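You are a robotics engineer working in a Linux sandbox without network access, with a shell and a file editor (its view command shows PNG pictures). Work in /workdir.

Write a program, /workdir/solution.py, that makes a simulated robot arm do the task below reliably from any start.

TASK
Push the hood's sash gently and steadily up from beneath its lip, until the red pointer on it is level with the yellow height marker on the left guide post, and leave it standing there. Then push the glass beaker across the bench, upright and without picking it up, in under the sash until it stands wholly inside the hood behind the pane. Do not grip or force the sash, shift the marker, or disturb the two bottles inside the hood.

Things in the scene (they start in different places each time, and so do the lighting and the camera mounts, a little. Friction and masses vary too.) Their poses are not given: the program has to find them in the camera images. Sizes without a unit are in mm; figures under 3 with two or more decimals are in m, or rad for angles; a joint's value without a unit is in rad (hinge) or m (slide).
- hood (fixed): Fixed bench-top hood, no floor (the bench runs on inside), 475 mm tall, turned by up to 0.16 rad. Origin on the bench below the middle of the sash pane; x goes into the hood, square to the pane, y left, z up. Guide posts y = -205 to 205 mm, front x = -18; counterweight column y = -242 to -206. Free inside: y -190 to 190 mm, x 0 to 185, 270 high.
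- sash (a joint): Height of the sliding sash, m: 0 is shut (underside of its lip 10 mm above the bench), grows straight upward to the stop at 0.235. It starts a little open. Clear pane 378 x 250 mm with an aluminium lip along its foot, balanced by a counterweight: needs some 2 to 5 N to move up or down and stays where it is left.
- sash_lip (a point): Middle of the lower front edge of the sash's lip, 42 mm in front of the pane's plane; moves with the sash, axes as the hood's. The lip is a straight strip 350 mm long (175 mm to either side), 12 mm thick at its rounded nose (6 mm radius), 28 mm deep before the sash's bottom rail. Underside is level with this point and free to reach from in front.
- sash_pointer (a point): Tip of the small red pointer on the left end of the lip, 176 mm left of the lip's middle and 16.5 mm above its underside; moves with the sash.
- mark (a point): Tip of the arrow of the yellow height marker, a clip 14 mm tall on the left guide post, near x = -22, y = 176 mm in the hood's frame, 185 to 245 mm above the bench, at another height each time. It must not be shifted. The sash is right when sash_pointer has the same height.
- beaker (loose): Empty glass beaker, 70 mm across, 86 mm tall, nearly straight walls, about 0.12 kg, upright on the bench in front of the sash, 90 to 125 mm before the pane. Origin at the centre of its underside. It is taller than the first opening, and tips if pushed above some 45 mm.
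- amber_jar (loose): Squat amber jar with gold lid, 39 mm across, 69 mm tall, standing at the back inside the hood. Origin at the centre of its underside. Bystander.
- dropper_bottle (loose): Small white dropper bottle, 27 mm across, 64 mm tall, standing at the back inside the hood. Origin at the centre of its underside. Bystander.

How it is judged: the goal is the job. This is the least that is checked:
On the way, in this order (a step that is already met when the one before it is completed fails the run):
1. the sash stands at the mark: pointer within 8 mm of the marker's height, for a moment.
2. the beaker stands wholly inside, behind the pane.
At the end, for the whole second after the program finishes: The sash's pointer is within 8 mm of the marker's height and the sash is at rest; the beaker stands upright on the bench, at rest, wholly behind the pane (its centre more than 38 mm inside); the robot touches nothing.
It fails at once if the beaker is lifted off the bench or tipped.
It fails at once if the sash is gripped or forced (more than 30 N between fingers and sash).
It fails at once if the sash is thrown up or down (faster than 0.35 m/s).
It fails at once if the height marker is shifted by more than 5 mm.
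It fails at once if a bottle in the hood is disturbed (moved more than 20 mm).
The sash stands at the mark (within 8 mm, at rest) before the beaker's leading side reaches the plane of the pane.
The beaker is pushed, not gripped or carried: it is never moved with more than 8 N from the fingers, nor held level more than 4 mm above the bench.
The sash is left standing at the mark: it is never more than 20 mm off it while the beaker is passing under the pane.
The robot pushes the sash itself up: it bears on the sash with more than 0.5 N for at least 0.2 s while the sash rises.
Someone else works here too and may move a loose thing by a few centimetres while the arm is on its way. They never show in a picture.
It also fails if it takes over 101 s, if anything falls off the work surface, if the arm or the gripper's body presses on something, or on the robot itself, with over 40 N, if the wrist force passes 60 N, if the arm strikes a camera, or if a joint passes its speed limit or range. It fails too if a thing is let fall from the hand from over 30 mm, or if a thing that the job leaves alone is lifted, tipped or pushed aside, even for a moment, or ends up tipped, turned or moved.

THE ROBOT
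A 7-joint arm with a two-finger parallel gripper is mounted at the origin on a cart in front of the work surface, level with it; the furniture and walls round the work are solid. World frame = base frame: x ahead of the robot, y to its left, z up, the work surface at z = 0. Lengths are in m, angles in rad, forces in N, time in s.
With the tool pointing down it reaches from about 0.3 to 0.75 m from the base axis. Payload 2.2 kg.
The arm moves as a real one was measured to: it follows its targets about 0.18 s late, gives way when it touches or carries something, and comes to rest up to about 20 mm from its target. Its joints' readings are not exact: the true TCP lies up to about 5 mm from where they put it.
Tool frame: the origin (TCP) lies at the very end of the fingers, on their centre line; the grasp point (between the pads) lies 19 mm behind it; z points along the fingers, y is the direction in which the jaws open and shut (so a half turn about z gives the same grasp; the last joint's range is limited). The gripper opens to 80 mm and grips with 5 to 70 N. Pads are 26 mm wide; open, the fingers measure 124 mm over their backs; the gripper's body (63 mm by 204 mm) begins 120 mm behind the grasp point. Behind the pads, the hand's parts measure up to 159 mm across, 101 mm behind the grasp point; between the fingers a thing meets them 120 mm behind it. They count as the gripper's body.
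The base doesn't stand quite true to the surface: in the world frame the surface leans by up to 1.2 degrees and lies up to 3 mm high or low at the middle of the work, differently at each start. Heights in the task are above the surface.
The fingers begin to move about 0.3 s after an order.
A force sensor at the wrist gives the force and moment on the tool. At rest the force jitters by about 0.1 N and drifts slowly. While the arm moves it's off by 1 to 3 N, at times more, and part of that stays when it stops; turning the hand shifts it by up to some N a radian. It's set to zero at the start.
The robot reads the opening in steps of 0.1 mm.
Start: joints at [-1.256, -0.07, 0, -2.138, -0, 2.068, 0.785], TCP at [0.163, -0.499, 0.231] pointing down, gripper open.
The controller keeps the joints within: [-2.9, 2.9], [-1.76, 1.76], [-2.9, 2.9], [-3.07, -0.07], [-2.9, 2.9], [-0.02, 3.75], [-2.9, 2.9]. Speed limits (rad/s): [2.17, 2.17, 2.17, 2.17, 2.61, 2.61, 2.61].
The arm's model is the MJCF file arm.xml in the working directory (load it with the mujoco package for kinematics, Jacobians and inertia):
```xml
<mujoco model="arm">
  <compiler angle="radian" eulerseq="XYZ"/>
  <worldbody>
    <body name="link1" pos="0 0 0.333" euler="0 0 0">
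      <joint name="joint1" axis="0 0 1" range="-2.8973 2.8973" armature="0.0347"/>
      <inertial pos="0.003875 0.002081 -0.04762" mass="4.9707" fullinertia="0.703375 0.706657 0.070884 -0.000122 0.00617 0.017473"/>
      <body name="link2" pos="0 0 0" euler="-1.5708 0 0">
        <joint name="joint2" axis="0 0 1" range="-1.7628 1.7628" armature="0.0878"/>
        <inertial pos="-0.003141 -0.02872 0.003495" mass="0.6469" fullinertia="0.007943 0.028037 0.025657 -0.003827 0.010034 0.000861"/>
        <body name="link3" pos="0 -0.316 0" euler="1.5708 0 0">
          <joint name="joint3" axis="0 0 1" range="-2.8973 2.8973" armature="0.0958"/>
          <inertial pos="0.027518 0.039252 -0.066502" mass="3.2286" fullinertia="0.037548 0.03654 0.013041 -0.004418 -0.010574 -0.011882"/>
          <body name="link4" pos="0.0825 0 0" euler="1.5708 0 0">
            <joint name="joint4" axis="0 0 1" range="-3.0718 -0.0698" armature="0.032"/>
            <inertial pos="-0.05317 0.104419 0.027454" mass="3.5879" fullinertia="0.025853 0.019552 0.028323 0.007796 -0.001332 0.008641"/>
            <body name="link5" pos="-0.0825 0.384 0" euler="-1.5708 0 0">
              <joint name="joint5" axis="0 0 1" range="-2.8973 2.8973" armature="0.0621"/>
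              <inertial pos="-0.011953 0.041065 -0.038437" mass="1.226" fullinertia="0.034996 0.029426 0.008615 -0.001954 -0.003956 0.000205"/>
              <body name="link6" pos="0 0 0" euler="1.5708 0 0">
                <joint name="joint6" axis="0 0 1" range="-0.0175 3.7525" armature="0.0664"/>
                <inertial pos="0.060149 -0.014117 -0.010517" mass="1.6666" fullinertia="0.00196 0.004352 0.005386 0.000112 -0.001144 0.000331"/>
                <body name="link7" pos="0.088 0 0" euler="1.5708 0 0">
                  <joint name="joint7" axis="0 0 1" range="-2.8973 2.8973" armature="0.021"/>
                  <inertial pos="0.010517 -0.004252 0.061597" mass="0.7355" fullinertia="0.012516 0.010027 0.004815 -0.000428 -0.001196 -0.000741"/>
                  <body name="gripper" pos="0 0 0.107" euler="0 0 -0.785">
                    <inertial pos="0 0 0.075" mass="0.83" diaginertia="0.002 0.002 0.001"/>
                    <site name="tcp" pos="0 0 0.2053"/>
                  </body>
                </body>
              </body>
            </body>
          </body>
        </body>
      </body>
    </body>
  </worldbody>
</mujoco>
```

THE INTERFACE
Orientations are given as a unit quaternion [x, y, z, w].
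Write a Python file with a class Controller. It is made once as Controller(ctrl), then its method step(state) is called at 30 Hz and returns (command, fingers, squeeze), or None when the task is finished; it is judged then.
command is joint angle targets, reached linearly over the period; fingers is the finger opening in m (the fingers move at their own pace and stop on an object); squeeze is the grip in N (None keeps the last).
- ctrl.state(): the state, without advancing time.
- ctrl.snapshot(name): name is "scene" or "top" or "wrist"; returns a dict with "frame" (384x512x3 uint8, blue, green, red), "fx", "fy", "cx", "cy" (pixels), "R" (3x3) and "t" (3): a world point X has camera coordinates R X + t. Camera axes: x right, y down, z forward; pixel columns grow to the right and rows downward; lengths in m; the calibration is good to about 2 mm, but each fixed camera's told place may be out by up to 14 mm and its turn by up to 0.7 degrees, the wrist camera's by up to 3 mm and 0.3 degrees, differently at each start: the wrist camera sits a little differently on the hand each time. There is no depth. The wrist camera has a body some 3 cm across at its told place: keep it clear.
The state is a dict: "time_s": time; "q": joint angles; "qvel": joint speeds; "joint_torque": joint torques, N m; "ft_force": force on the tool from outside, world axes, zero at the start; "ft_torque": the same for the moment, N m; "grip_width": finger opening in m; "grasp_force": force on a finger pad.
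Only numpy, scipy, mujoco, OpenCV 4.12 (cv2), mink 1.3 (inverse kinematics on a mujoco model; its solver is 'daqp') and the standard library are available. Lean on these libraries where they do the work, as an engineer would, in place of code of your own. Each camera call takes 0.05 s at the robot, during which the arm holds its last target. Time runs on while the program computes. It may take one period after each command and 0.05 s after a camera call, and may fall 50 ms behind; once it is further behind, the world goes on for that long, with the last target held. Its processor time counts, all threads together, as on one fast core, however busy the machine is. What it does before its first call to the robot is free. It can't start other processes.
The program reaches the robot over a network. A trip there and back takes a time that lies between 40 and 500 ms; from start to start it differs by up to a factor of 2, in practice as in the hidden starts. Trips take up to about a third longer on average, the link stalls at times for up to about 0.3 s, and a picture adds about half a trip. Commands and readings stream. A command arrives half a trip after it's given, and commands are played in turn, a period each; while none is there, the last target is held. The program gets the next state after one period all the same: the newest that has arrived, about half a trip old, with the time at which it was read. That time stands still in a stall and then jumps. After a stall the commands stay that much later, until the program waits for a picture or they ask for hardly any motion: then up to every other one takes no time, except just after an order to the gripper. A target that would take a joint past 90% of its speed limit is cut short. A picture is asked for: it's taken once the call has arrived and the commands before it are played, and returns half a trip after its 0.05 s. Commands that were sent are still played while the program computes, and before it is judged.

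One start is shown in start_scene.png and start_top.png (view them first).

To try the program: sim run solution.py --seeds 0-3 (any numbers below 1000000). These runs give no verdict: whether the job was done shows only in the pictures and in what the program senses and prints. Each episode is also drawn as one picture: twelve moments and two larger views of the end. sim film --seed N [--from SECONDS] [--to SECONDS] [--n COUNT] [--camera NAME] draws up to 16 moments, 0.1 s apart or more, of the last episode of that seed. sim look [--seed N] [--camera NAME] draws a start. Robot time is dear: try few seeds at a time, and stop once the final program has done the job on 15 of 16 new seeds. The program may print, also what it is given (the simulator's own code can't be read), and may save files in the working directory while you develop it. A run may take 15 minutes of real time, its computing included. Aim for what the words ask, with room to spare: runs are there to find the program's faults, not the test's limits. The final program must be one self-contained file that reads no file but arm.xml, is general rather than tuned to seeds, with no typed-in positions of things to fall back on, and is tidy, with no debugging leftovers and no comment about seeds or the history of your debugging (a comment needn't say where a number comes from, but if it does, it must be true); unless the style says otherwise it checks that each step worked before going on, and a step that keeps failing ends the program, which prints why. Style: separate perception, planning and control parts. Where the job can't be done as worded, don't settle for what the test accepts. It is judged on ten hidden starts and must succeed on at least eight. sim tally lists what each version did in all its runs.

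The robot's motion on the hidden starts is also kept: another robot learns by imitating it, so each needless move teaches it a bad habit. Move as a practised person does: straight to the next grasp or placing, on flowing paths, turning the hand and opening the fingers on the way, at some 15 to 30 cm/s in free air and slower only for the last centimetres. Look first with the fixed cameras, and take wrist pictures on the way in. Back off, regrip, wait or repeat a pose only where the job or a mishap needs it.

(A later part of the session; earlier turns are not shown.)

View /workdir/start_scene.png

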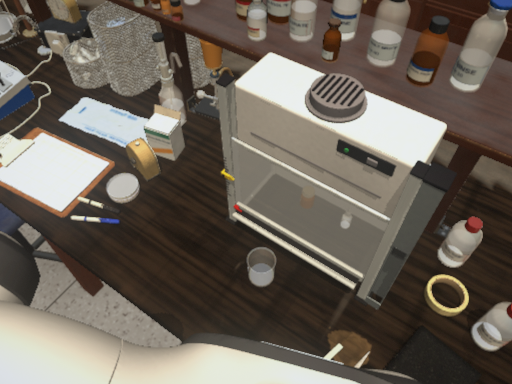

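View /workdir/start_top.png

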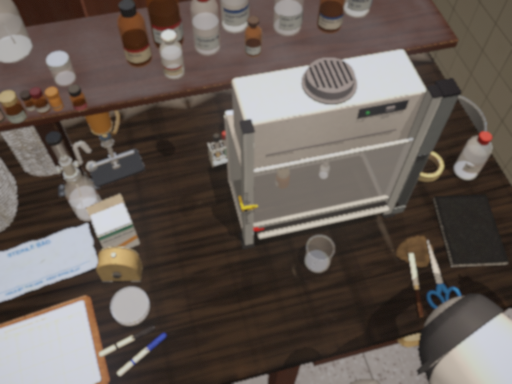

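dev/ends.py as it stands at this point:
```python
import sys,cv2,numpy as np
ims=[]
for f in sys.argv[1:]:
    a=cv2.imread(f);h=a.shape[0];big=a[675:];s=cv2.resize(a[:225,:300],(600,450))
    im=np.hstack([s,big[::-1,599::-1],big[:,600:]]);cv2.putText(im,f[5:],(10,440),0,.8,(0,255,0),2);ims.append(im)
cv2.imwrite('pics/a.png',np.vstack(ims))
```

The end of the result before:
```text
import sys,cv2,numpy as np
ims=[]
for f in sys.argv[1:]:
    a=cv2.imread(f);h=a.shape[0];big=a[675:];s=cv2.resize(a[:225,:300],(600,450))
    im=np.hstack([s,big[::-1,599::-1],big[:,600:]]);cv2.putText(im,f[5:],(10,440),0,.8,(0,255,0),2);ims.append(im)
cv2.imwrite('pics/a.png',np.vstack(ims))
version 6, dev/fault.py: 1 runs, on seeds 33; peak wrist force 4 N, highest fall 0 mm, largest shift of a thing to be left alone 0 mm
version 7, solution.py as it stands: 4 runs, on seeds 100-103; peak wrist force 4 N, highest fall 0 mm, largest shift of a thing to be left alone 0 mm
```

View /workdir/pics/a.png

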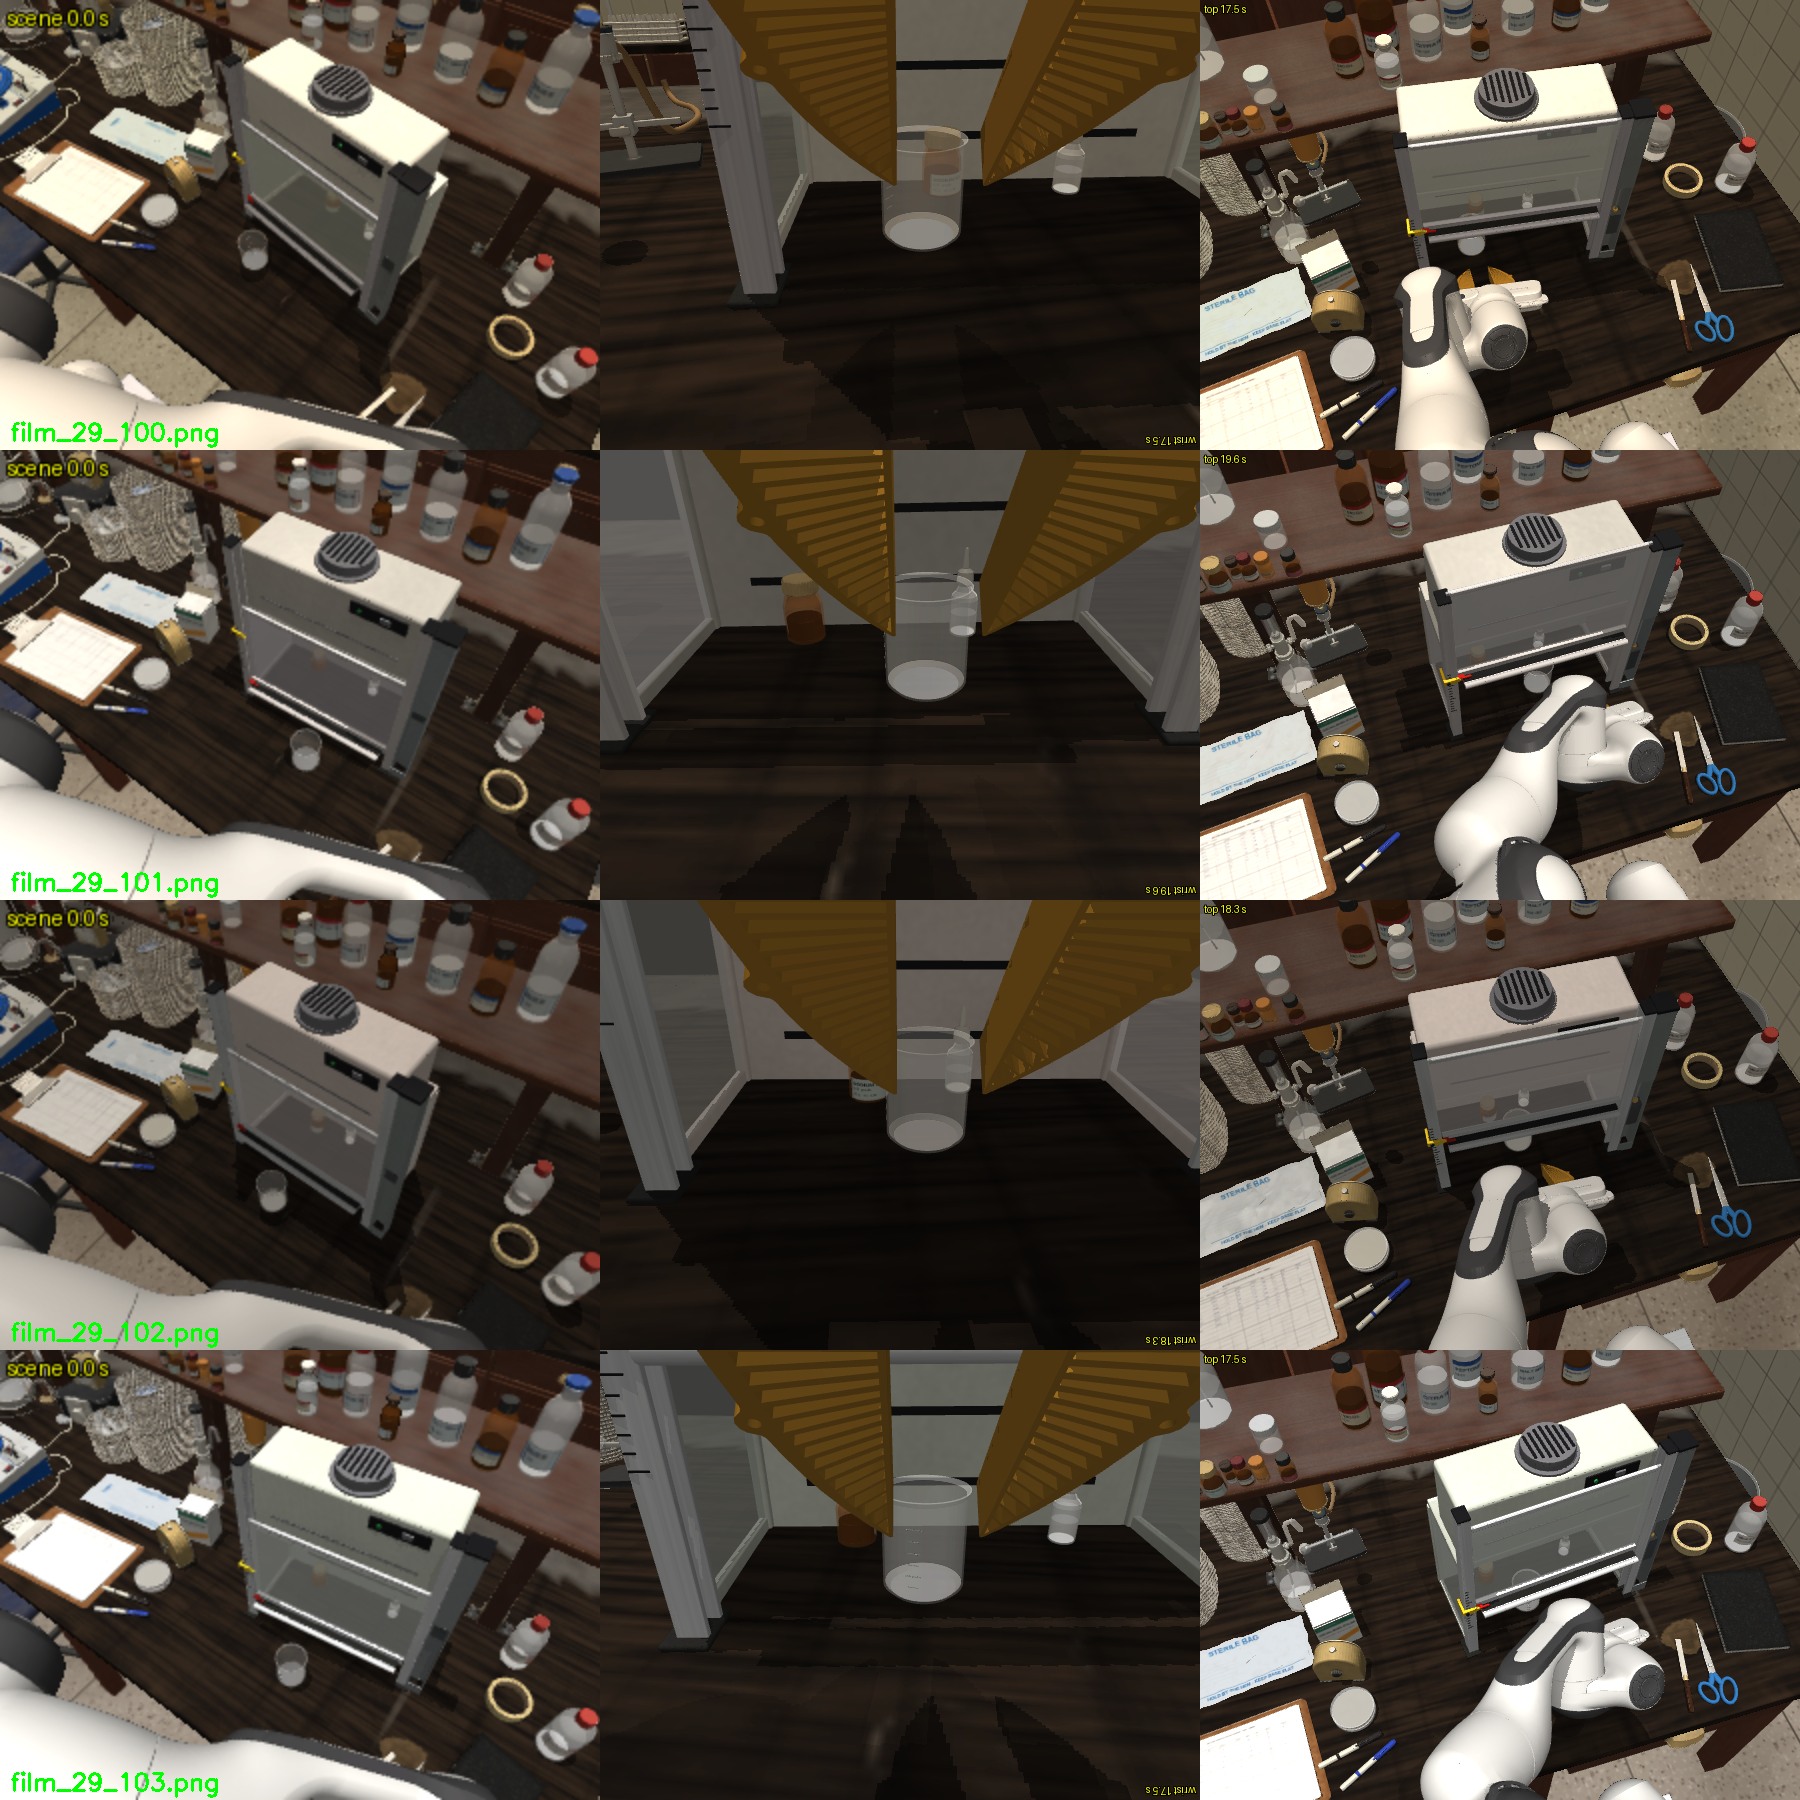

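```bash
cd /workdir && sim run solution.py --seeds 104-107 | grep -v drawn; python3 dev/ends.py pics/film_*_10[4-7].png
```

View /workdir/pics/a.png

```text
seed 104: ran (18.35 s, 0.23 s of it while the program computed)
  peaks (forces smoothed over 0.04 s; joint_speed as a share of its limit): {'wrist_N': 3.48, 'joint_speed': 0.56}
  printed:
    Done: pointer 1.3 mm off the mark, beaker 58 mm behind the pane.
seed 105: ran (18.44 s, 0.17 s of it while the program computed)
  peaks (forces smoothed over 0.04 s; joint_speed as a share of its limit): {'wrist_N': 3.75, 'joint_speed': 0.59}
  printed:
    Done: pointer 1.2 mm off the mark, beaker 59 mm behind the pane.
seed 106: ran (18.91 s, 0.18 s of it while the program computed)
  peaks (forces smoothed over 0.04 s; joint_speed as a share of its limit): {'wrist_N': 3.79, 'joint_speed': 0.59}
  printed:
    Done: pointer 1.2 mm off the mark, beaker 54 mm behind the pane.
seed 107: ran (18.32 s, 0.23 s of it while the program computed)
  peaks (forces smoothed over 0.04 s; joint_speed as a share of its limit): {'wrist_N': 4.0, 'joint_speed': 0.63}
  printed:
    Done: pointer 0.4 mm off the mark, beaker 61 mm behind the pane.
4 run
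```

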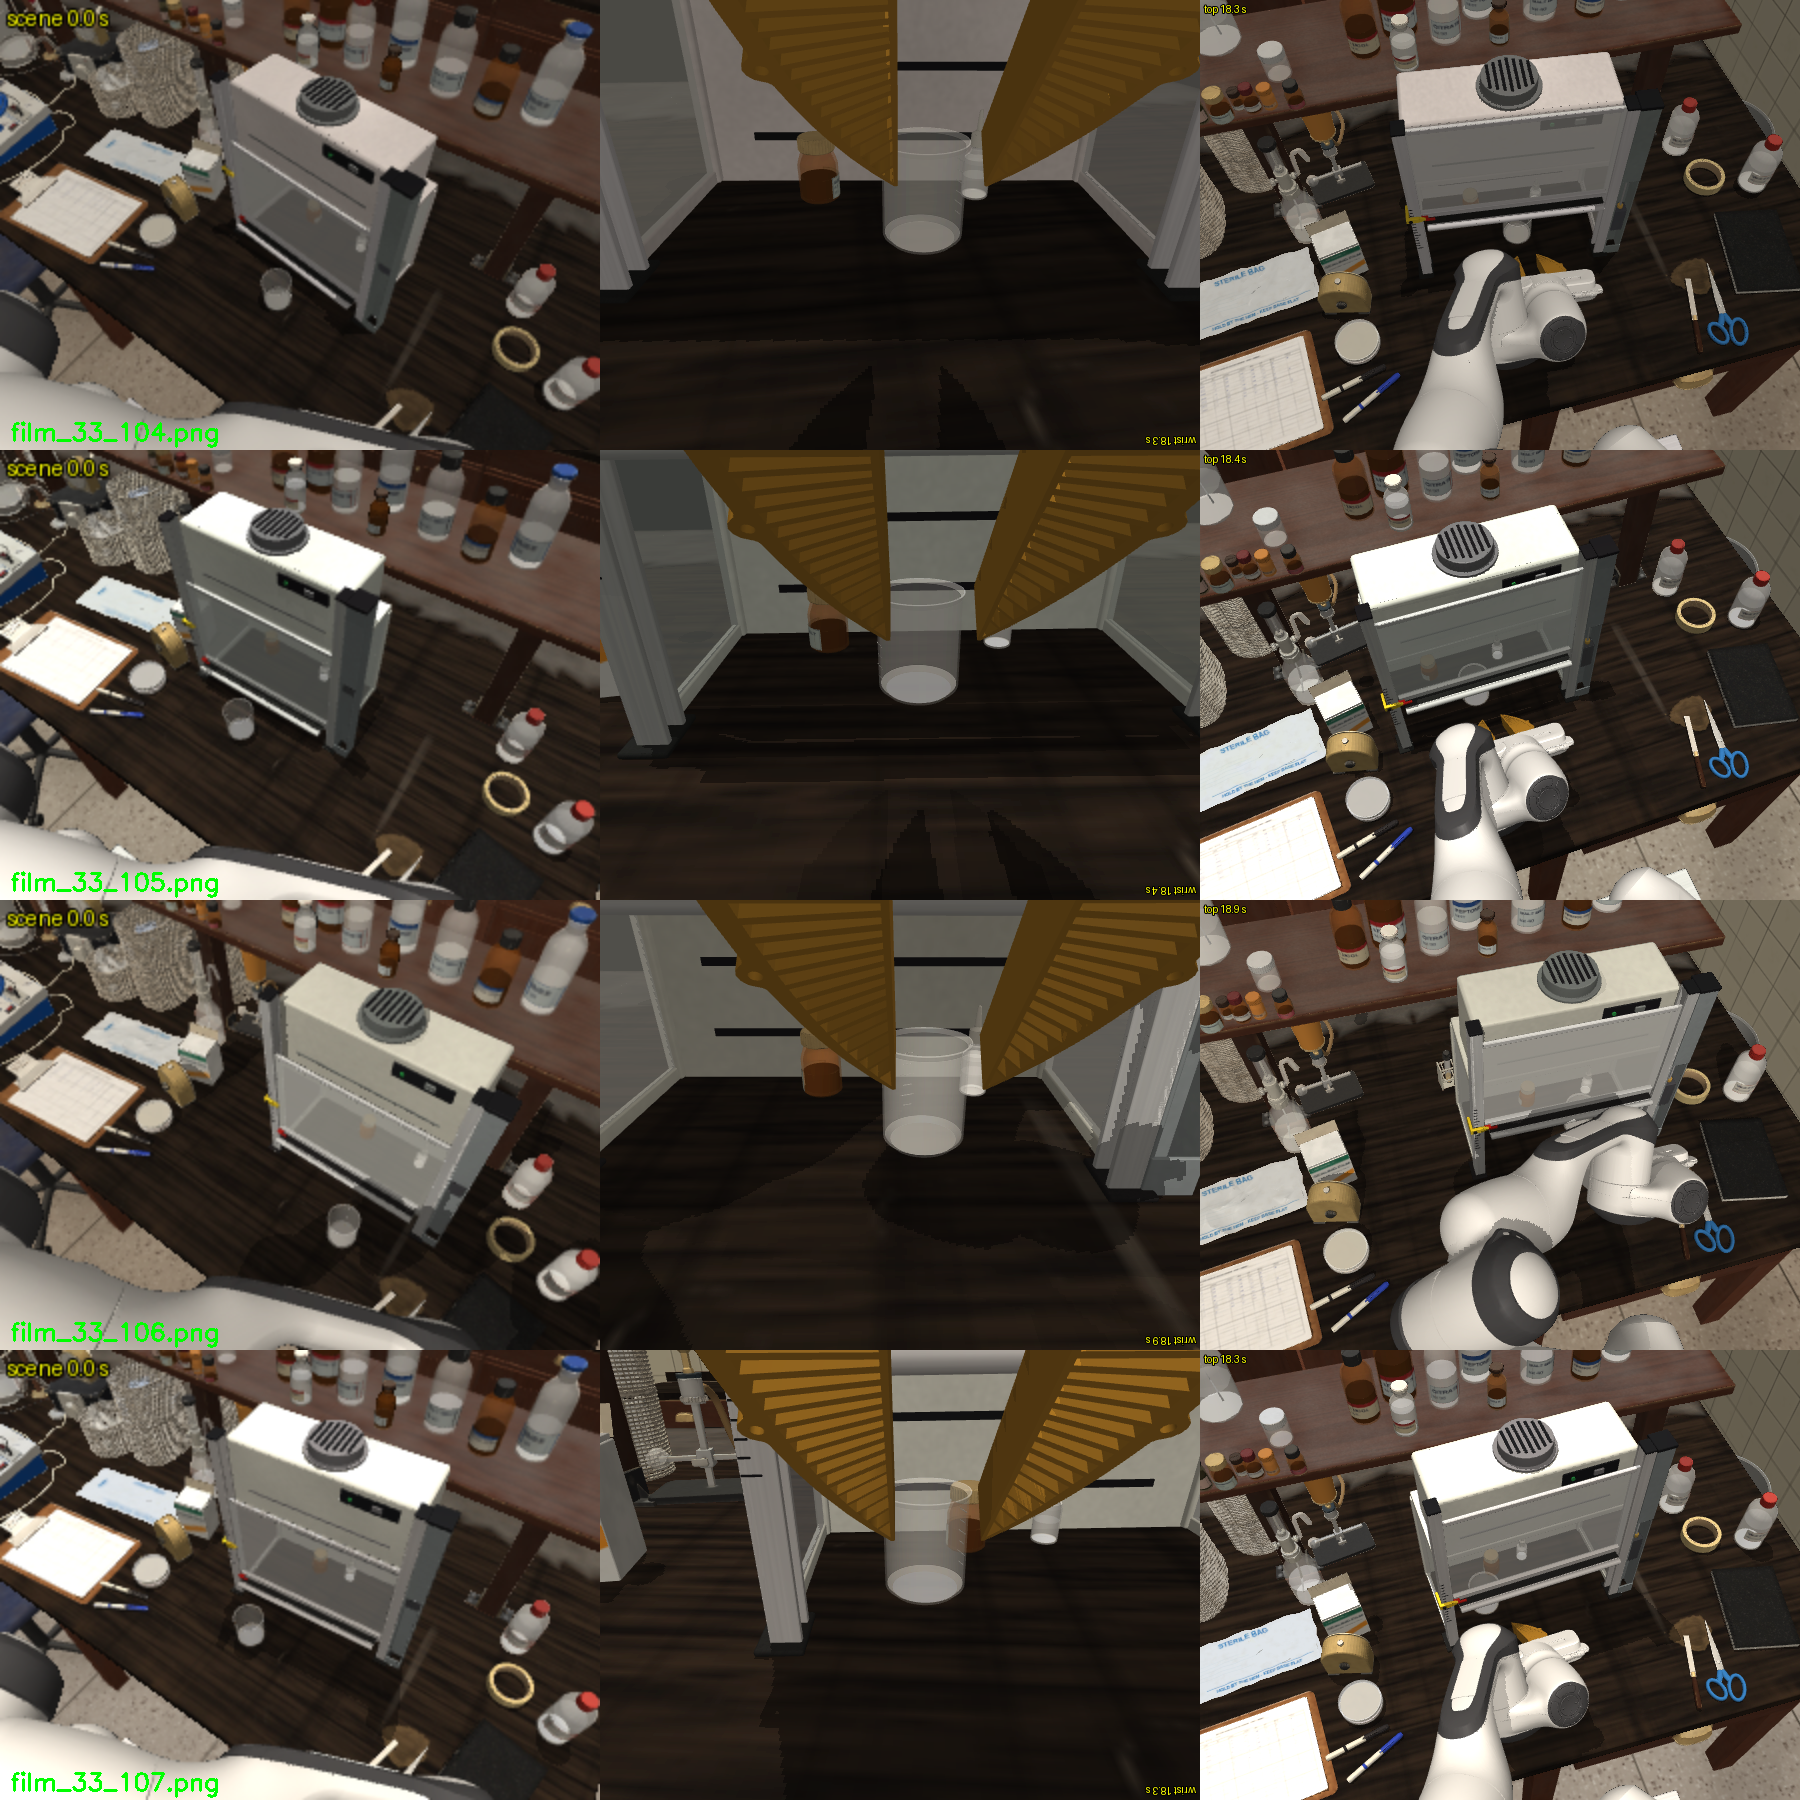

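```bash
cd /workdir && sim run solution.py --seeds 108-111 | grep -v drawn; python3 dev/ends.py pics/film_*_10[89].png pics/film_*_11[01].png
```

View /workdir/pics/a.png

```text
seed 108: ran (17.59 s, 0.19 s of it while the program computed)
  peaks (forces smoothed over 0.04 s; joint_speed as a share of its limit): {'wrist_N': 4.05, 'joint_speed': 0.6}
  printed:
    Done: pointer 3.4 mm off the mark, beaker 65 mm behind the pane.
seed 109: ran (17.75 s, 0.17 s of it while the program computed)
  peaks (forces smoothed over 0.04 s; joint_speed as a share of its limit): {'wrist_N': 3.67, 'joint_speed': 0.62}
  printed:
    Done: pointer 0.9 mm off the mark, beaker 58 mm behind the pane.
seed 110: ran (18.01 s, 0.17 s of it while the program computed)
  peaks (forces smoothed over 0.04 s; joint_speed as a share of its limit): {'wrist_N': 3.38, 'joint_speed': 0.61}
  printed:
    Done: pointer 1.3 mm off the mark, beaker 56 mm behind the pane.
seed 111: ran (17.84 s, 0.17 s of it while the program computed)
  peaks (forces smoothed over 0.04 s; joint_speed as a share of its limit): {'wrist_N': 2.91, 'joint_speed': 0.64}
  printed:
    Done: pointer 2.0 mm off the mark, beaker 60 mm behind the pane.
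4 run
```

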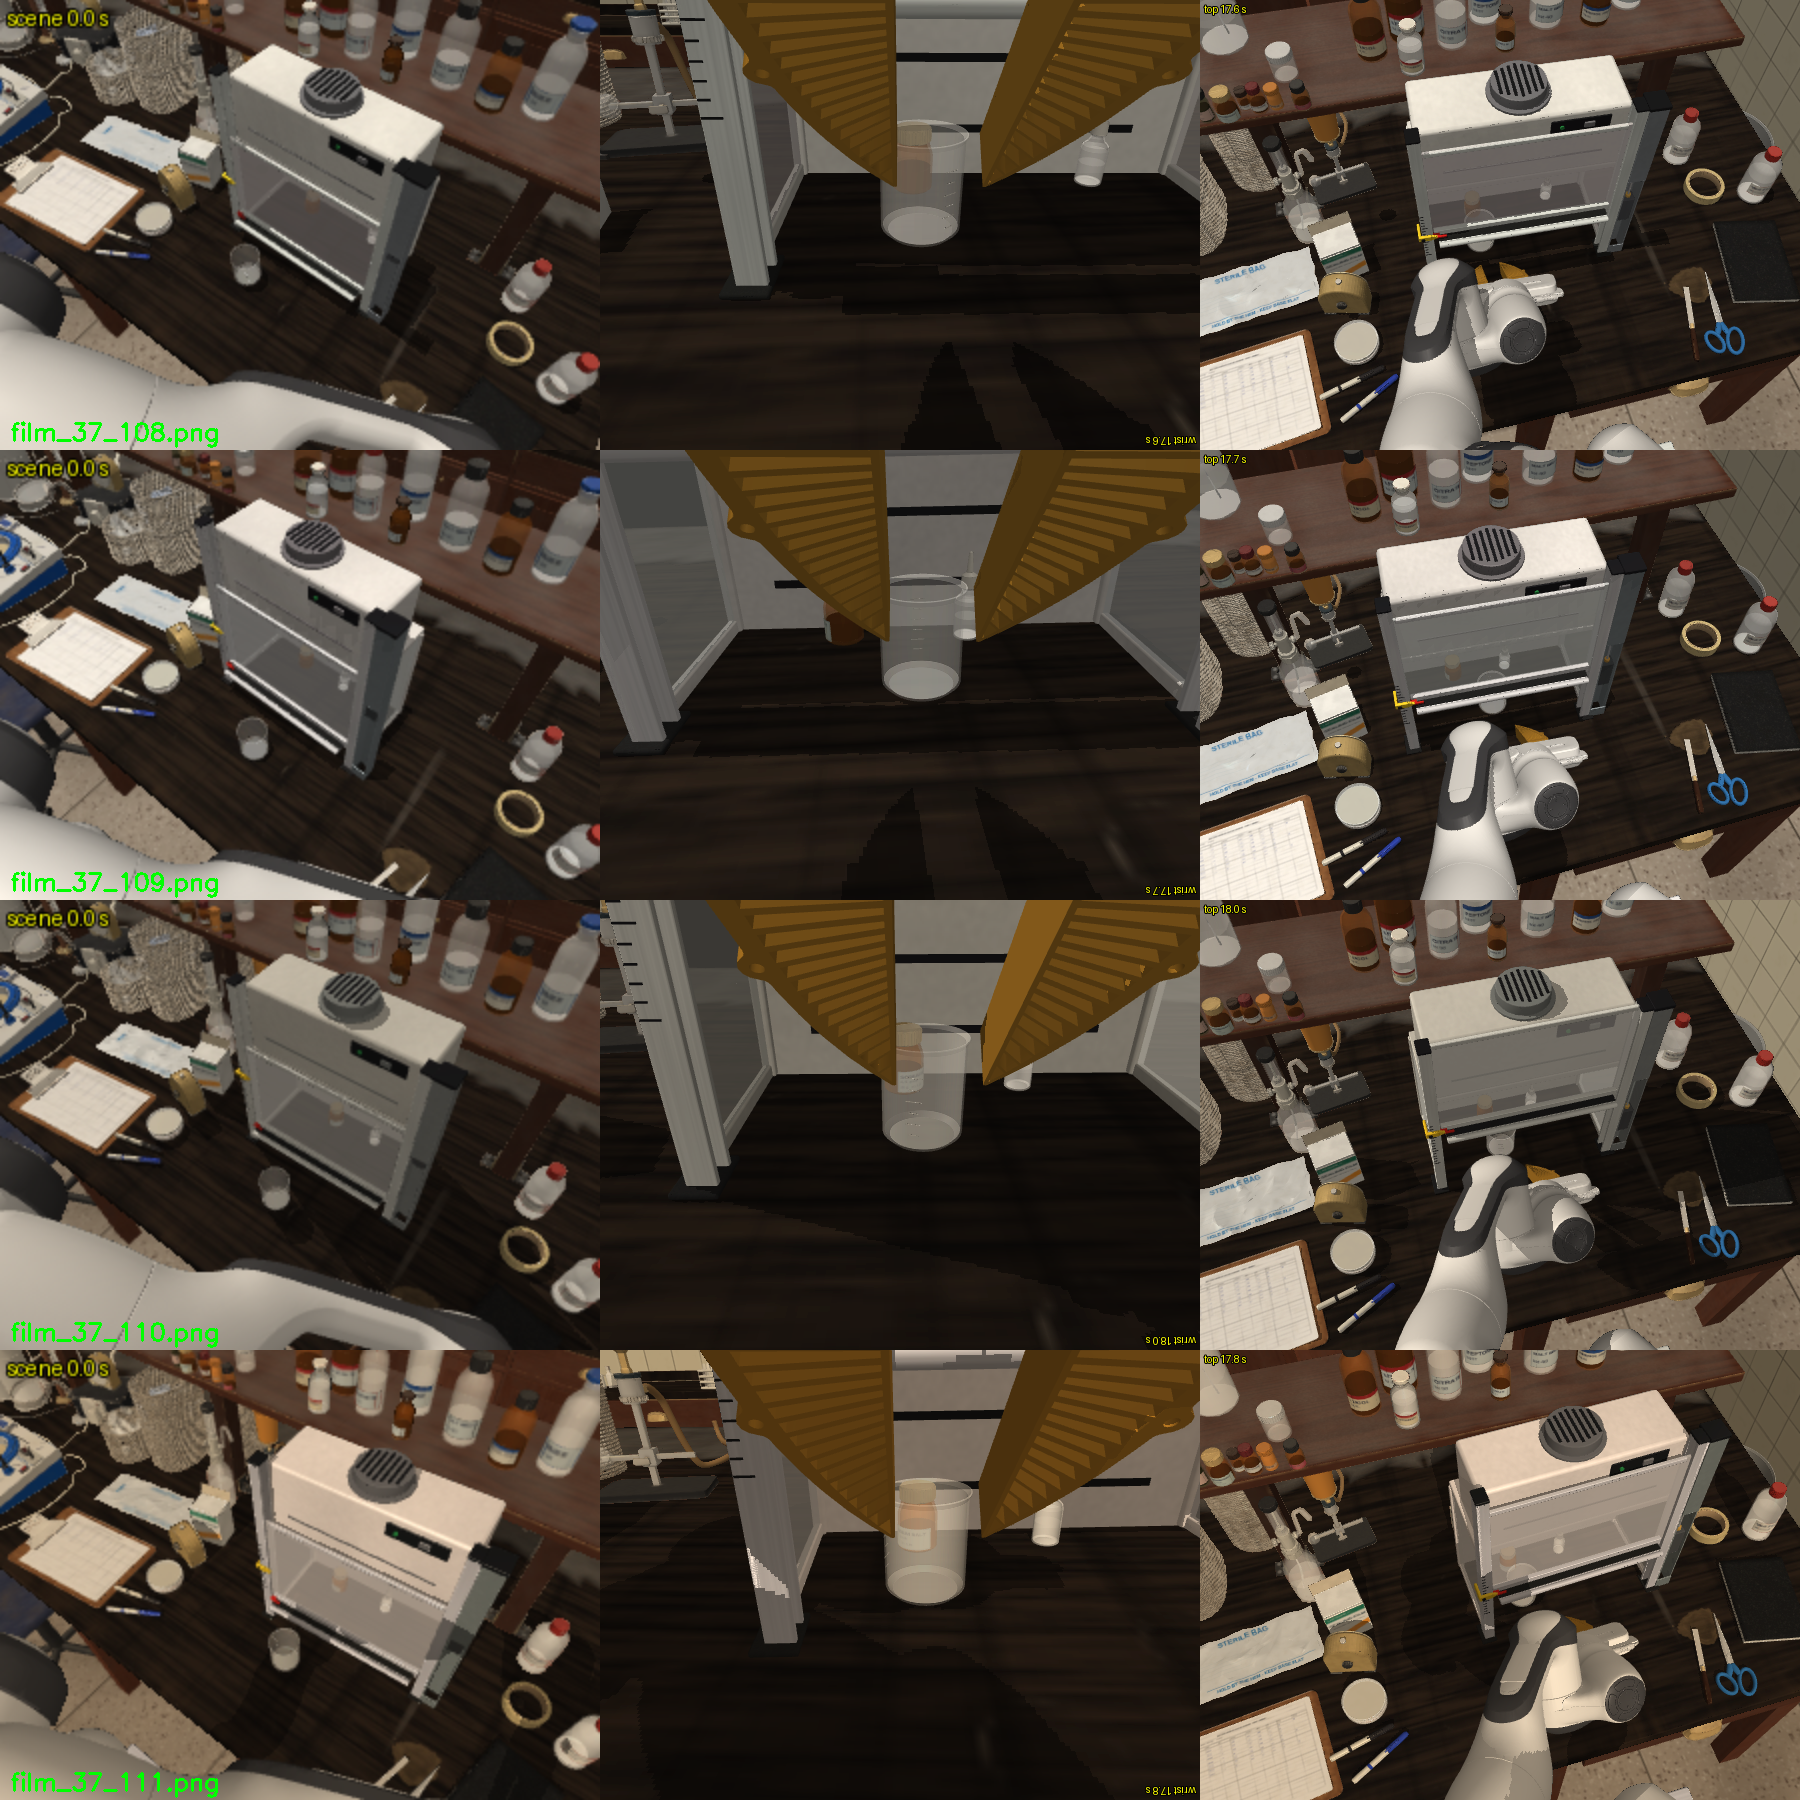

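```bash
cd /workdir && sim run solution.py --seeds 112-115 | grep -v drawn; python3 dev/ends.py pics/film_*_11[2-5].png; sim tally | tail -1
```

View /workdir/pics/a.png

```text
seed 112: ran (19.16 s, 0.19 s of it while the program computed)
  peaks (forces smoothed over 0.04 s; joint_speed as a share of its limit): {'wrist_N': 4.12, 'joint_speed': 0.65}
  printed:
    Done: pointer 1.3 mm off the mark, beaker 60 mm behind the pane.
seed 113: ran (19.55 s, 0.17 s of it while the program computed)
  peaks (forces smoothed over 0.04 s; joint_speed as a share of its limit): {'wrist_N': 3.84, 'joint_speed': 0.55}
  printed:
    Done: pointer 0.1 mm off the mark, beaker 54 mm behind the pane.
seed 114: ran (18.72 s, 0.16 s of it while the program computed)
  peaks (forces smoothed over 0.04 s; joint_speed as a share of its limit): {'wrist_N': 3.49, 'joint_speed': 0.65}
  printed:
    Done: pointer 0.4 mm off the mark, beaker 58 mm behind the pane.
seed 115: ran (18.2 s, 0.17 s of it while the program computed)
  peaks (forces smoothed over 0.04 s; joint_speed as a share of its limit): {'wrist_N': 3.7, 'joint_speed': 0.65}
  printed:
    Done: pointer 1.1 mm off the mark, beaker 57 mm behind the pane.
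4 run
version 7, solution.py as it stands: 16 runs, on seeds 100-115; peak wrist force 4 N, highest fall 0 mm, largest shift of a thing to be left alone 0 mm
```

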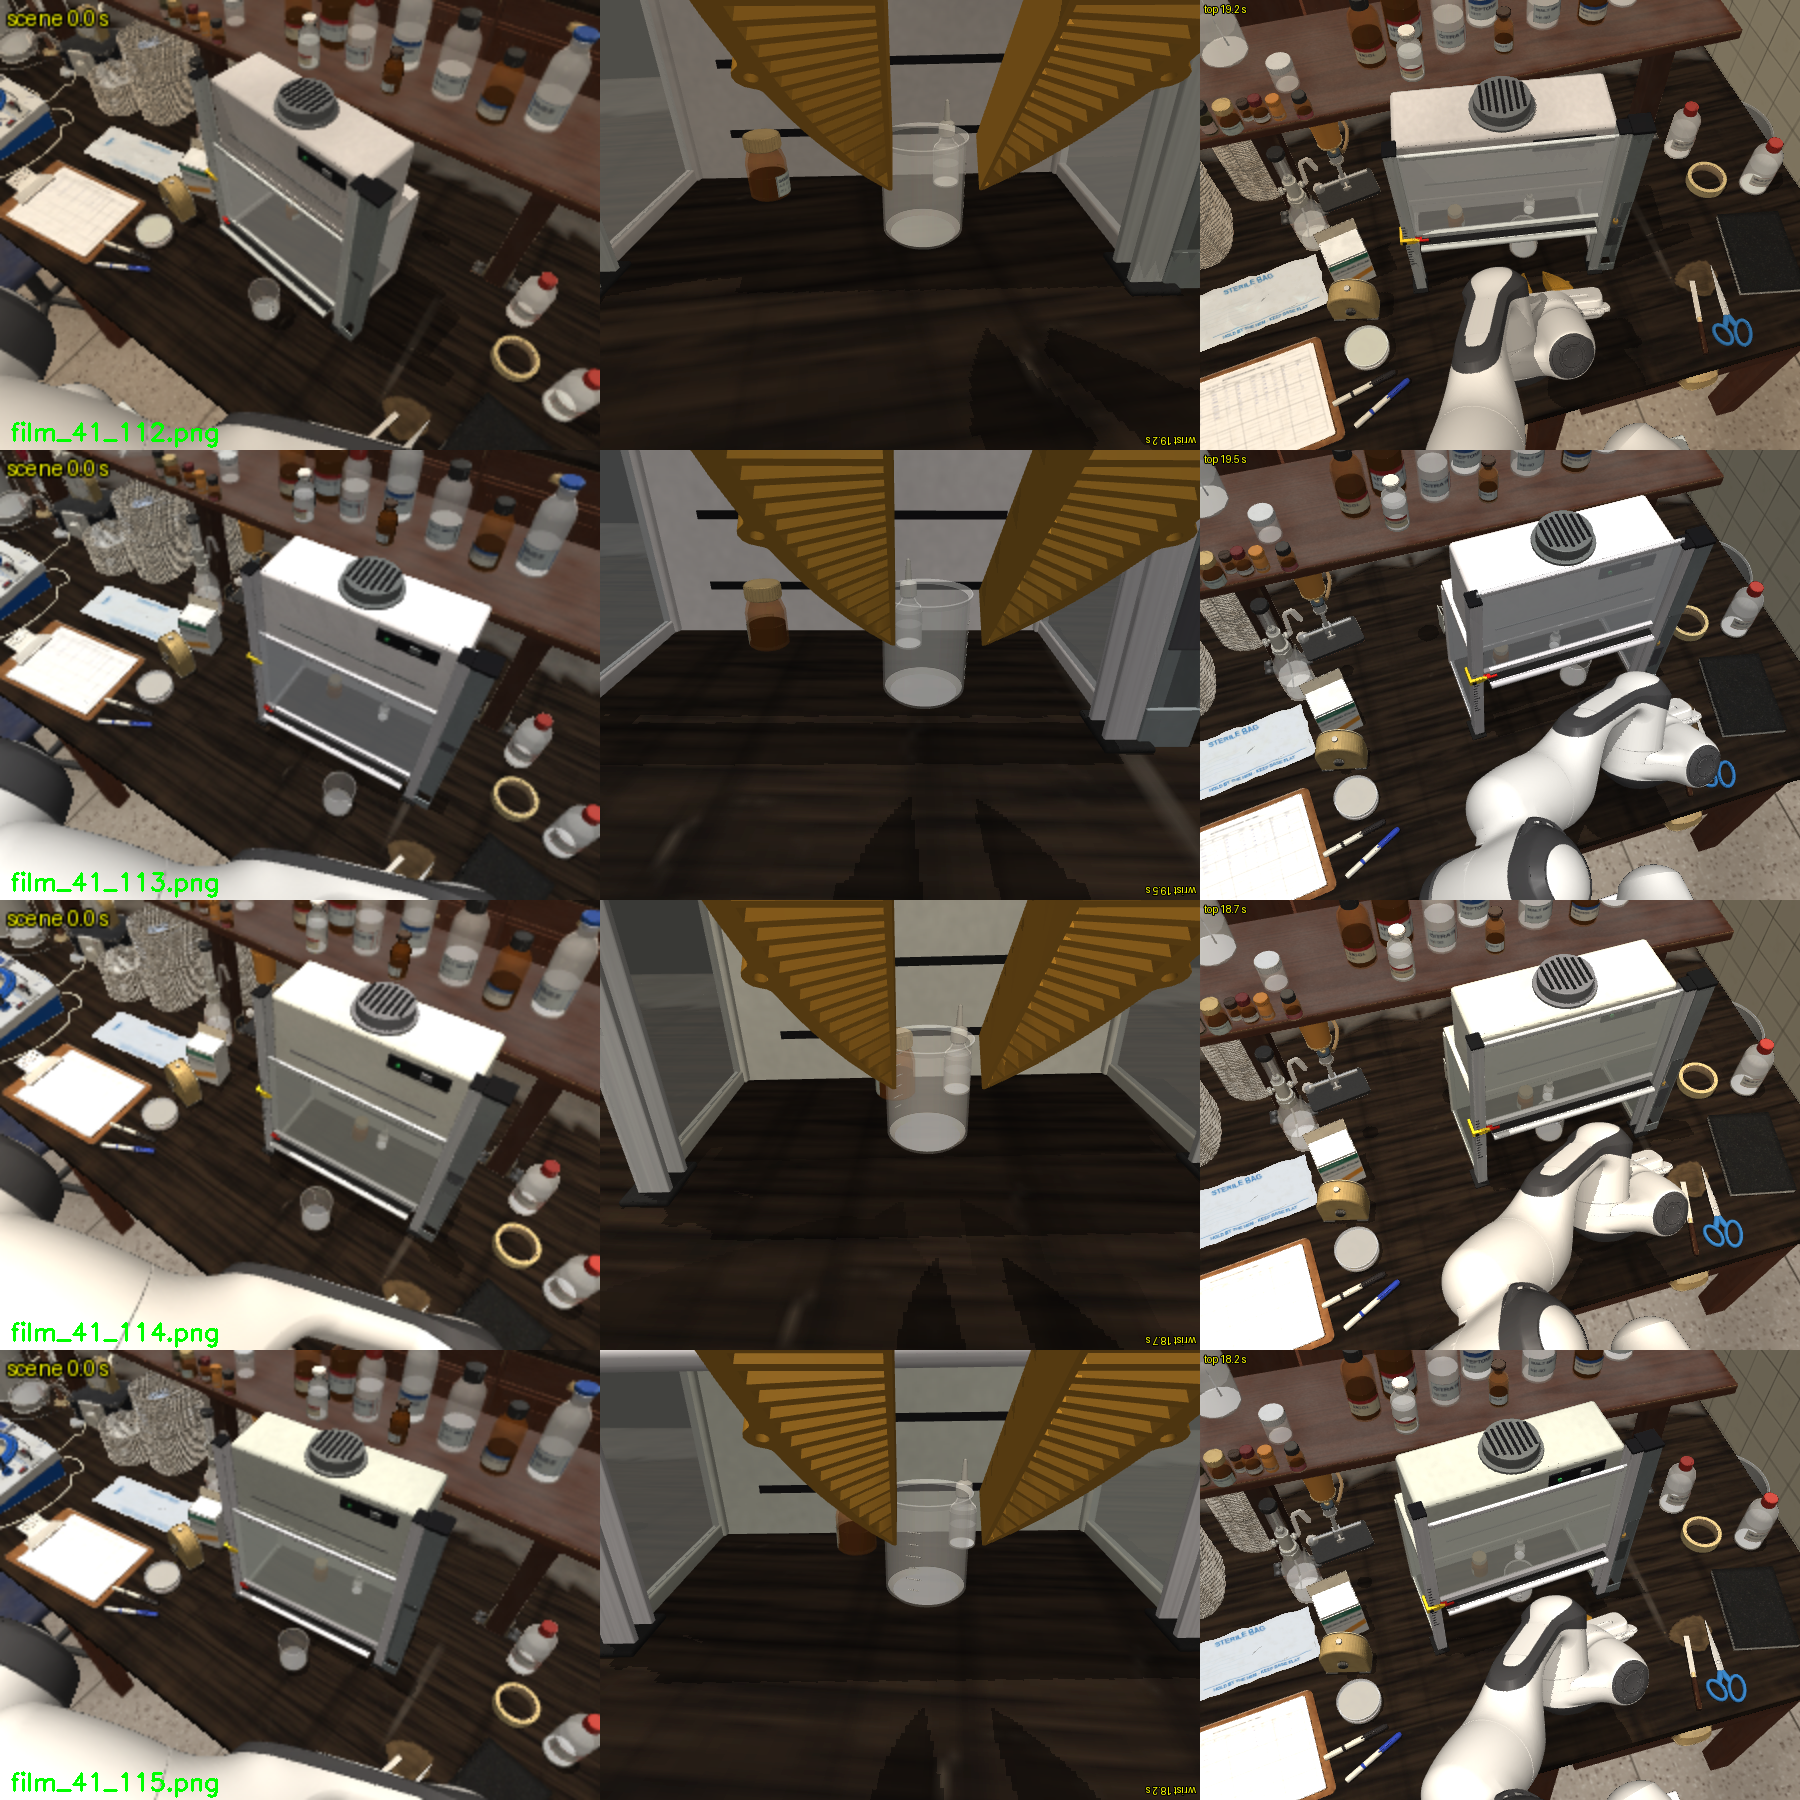

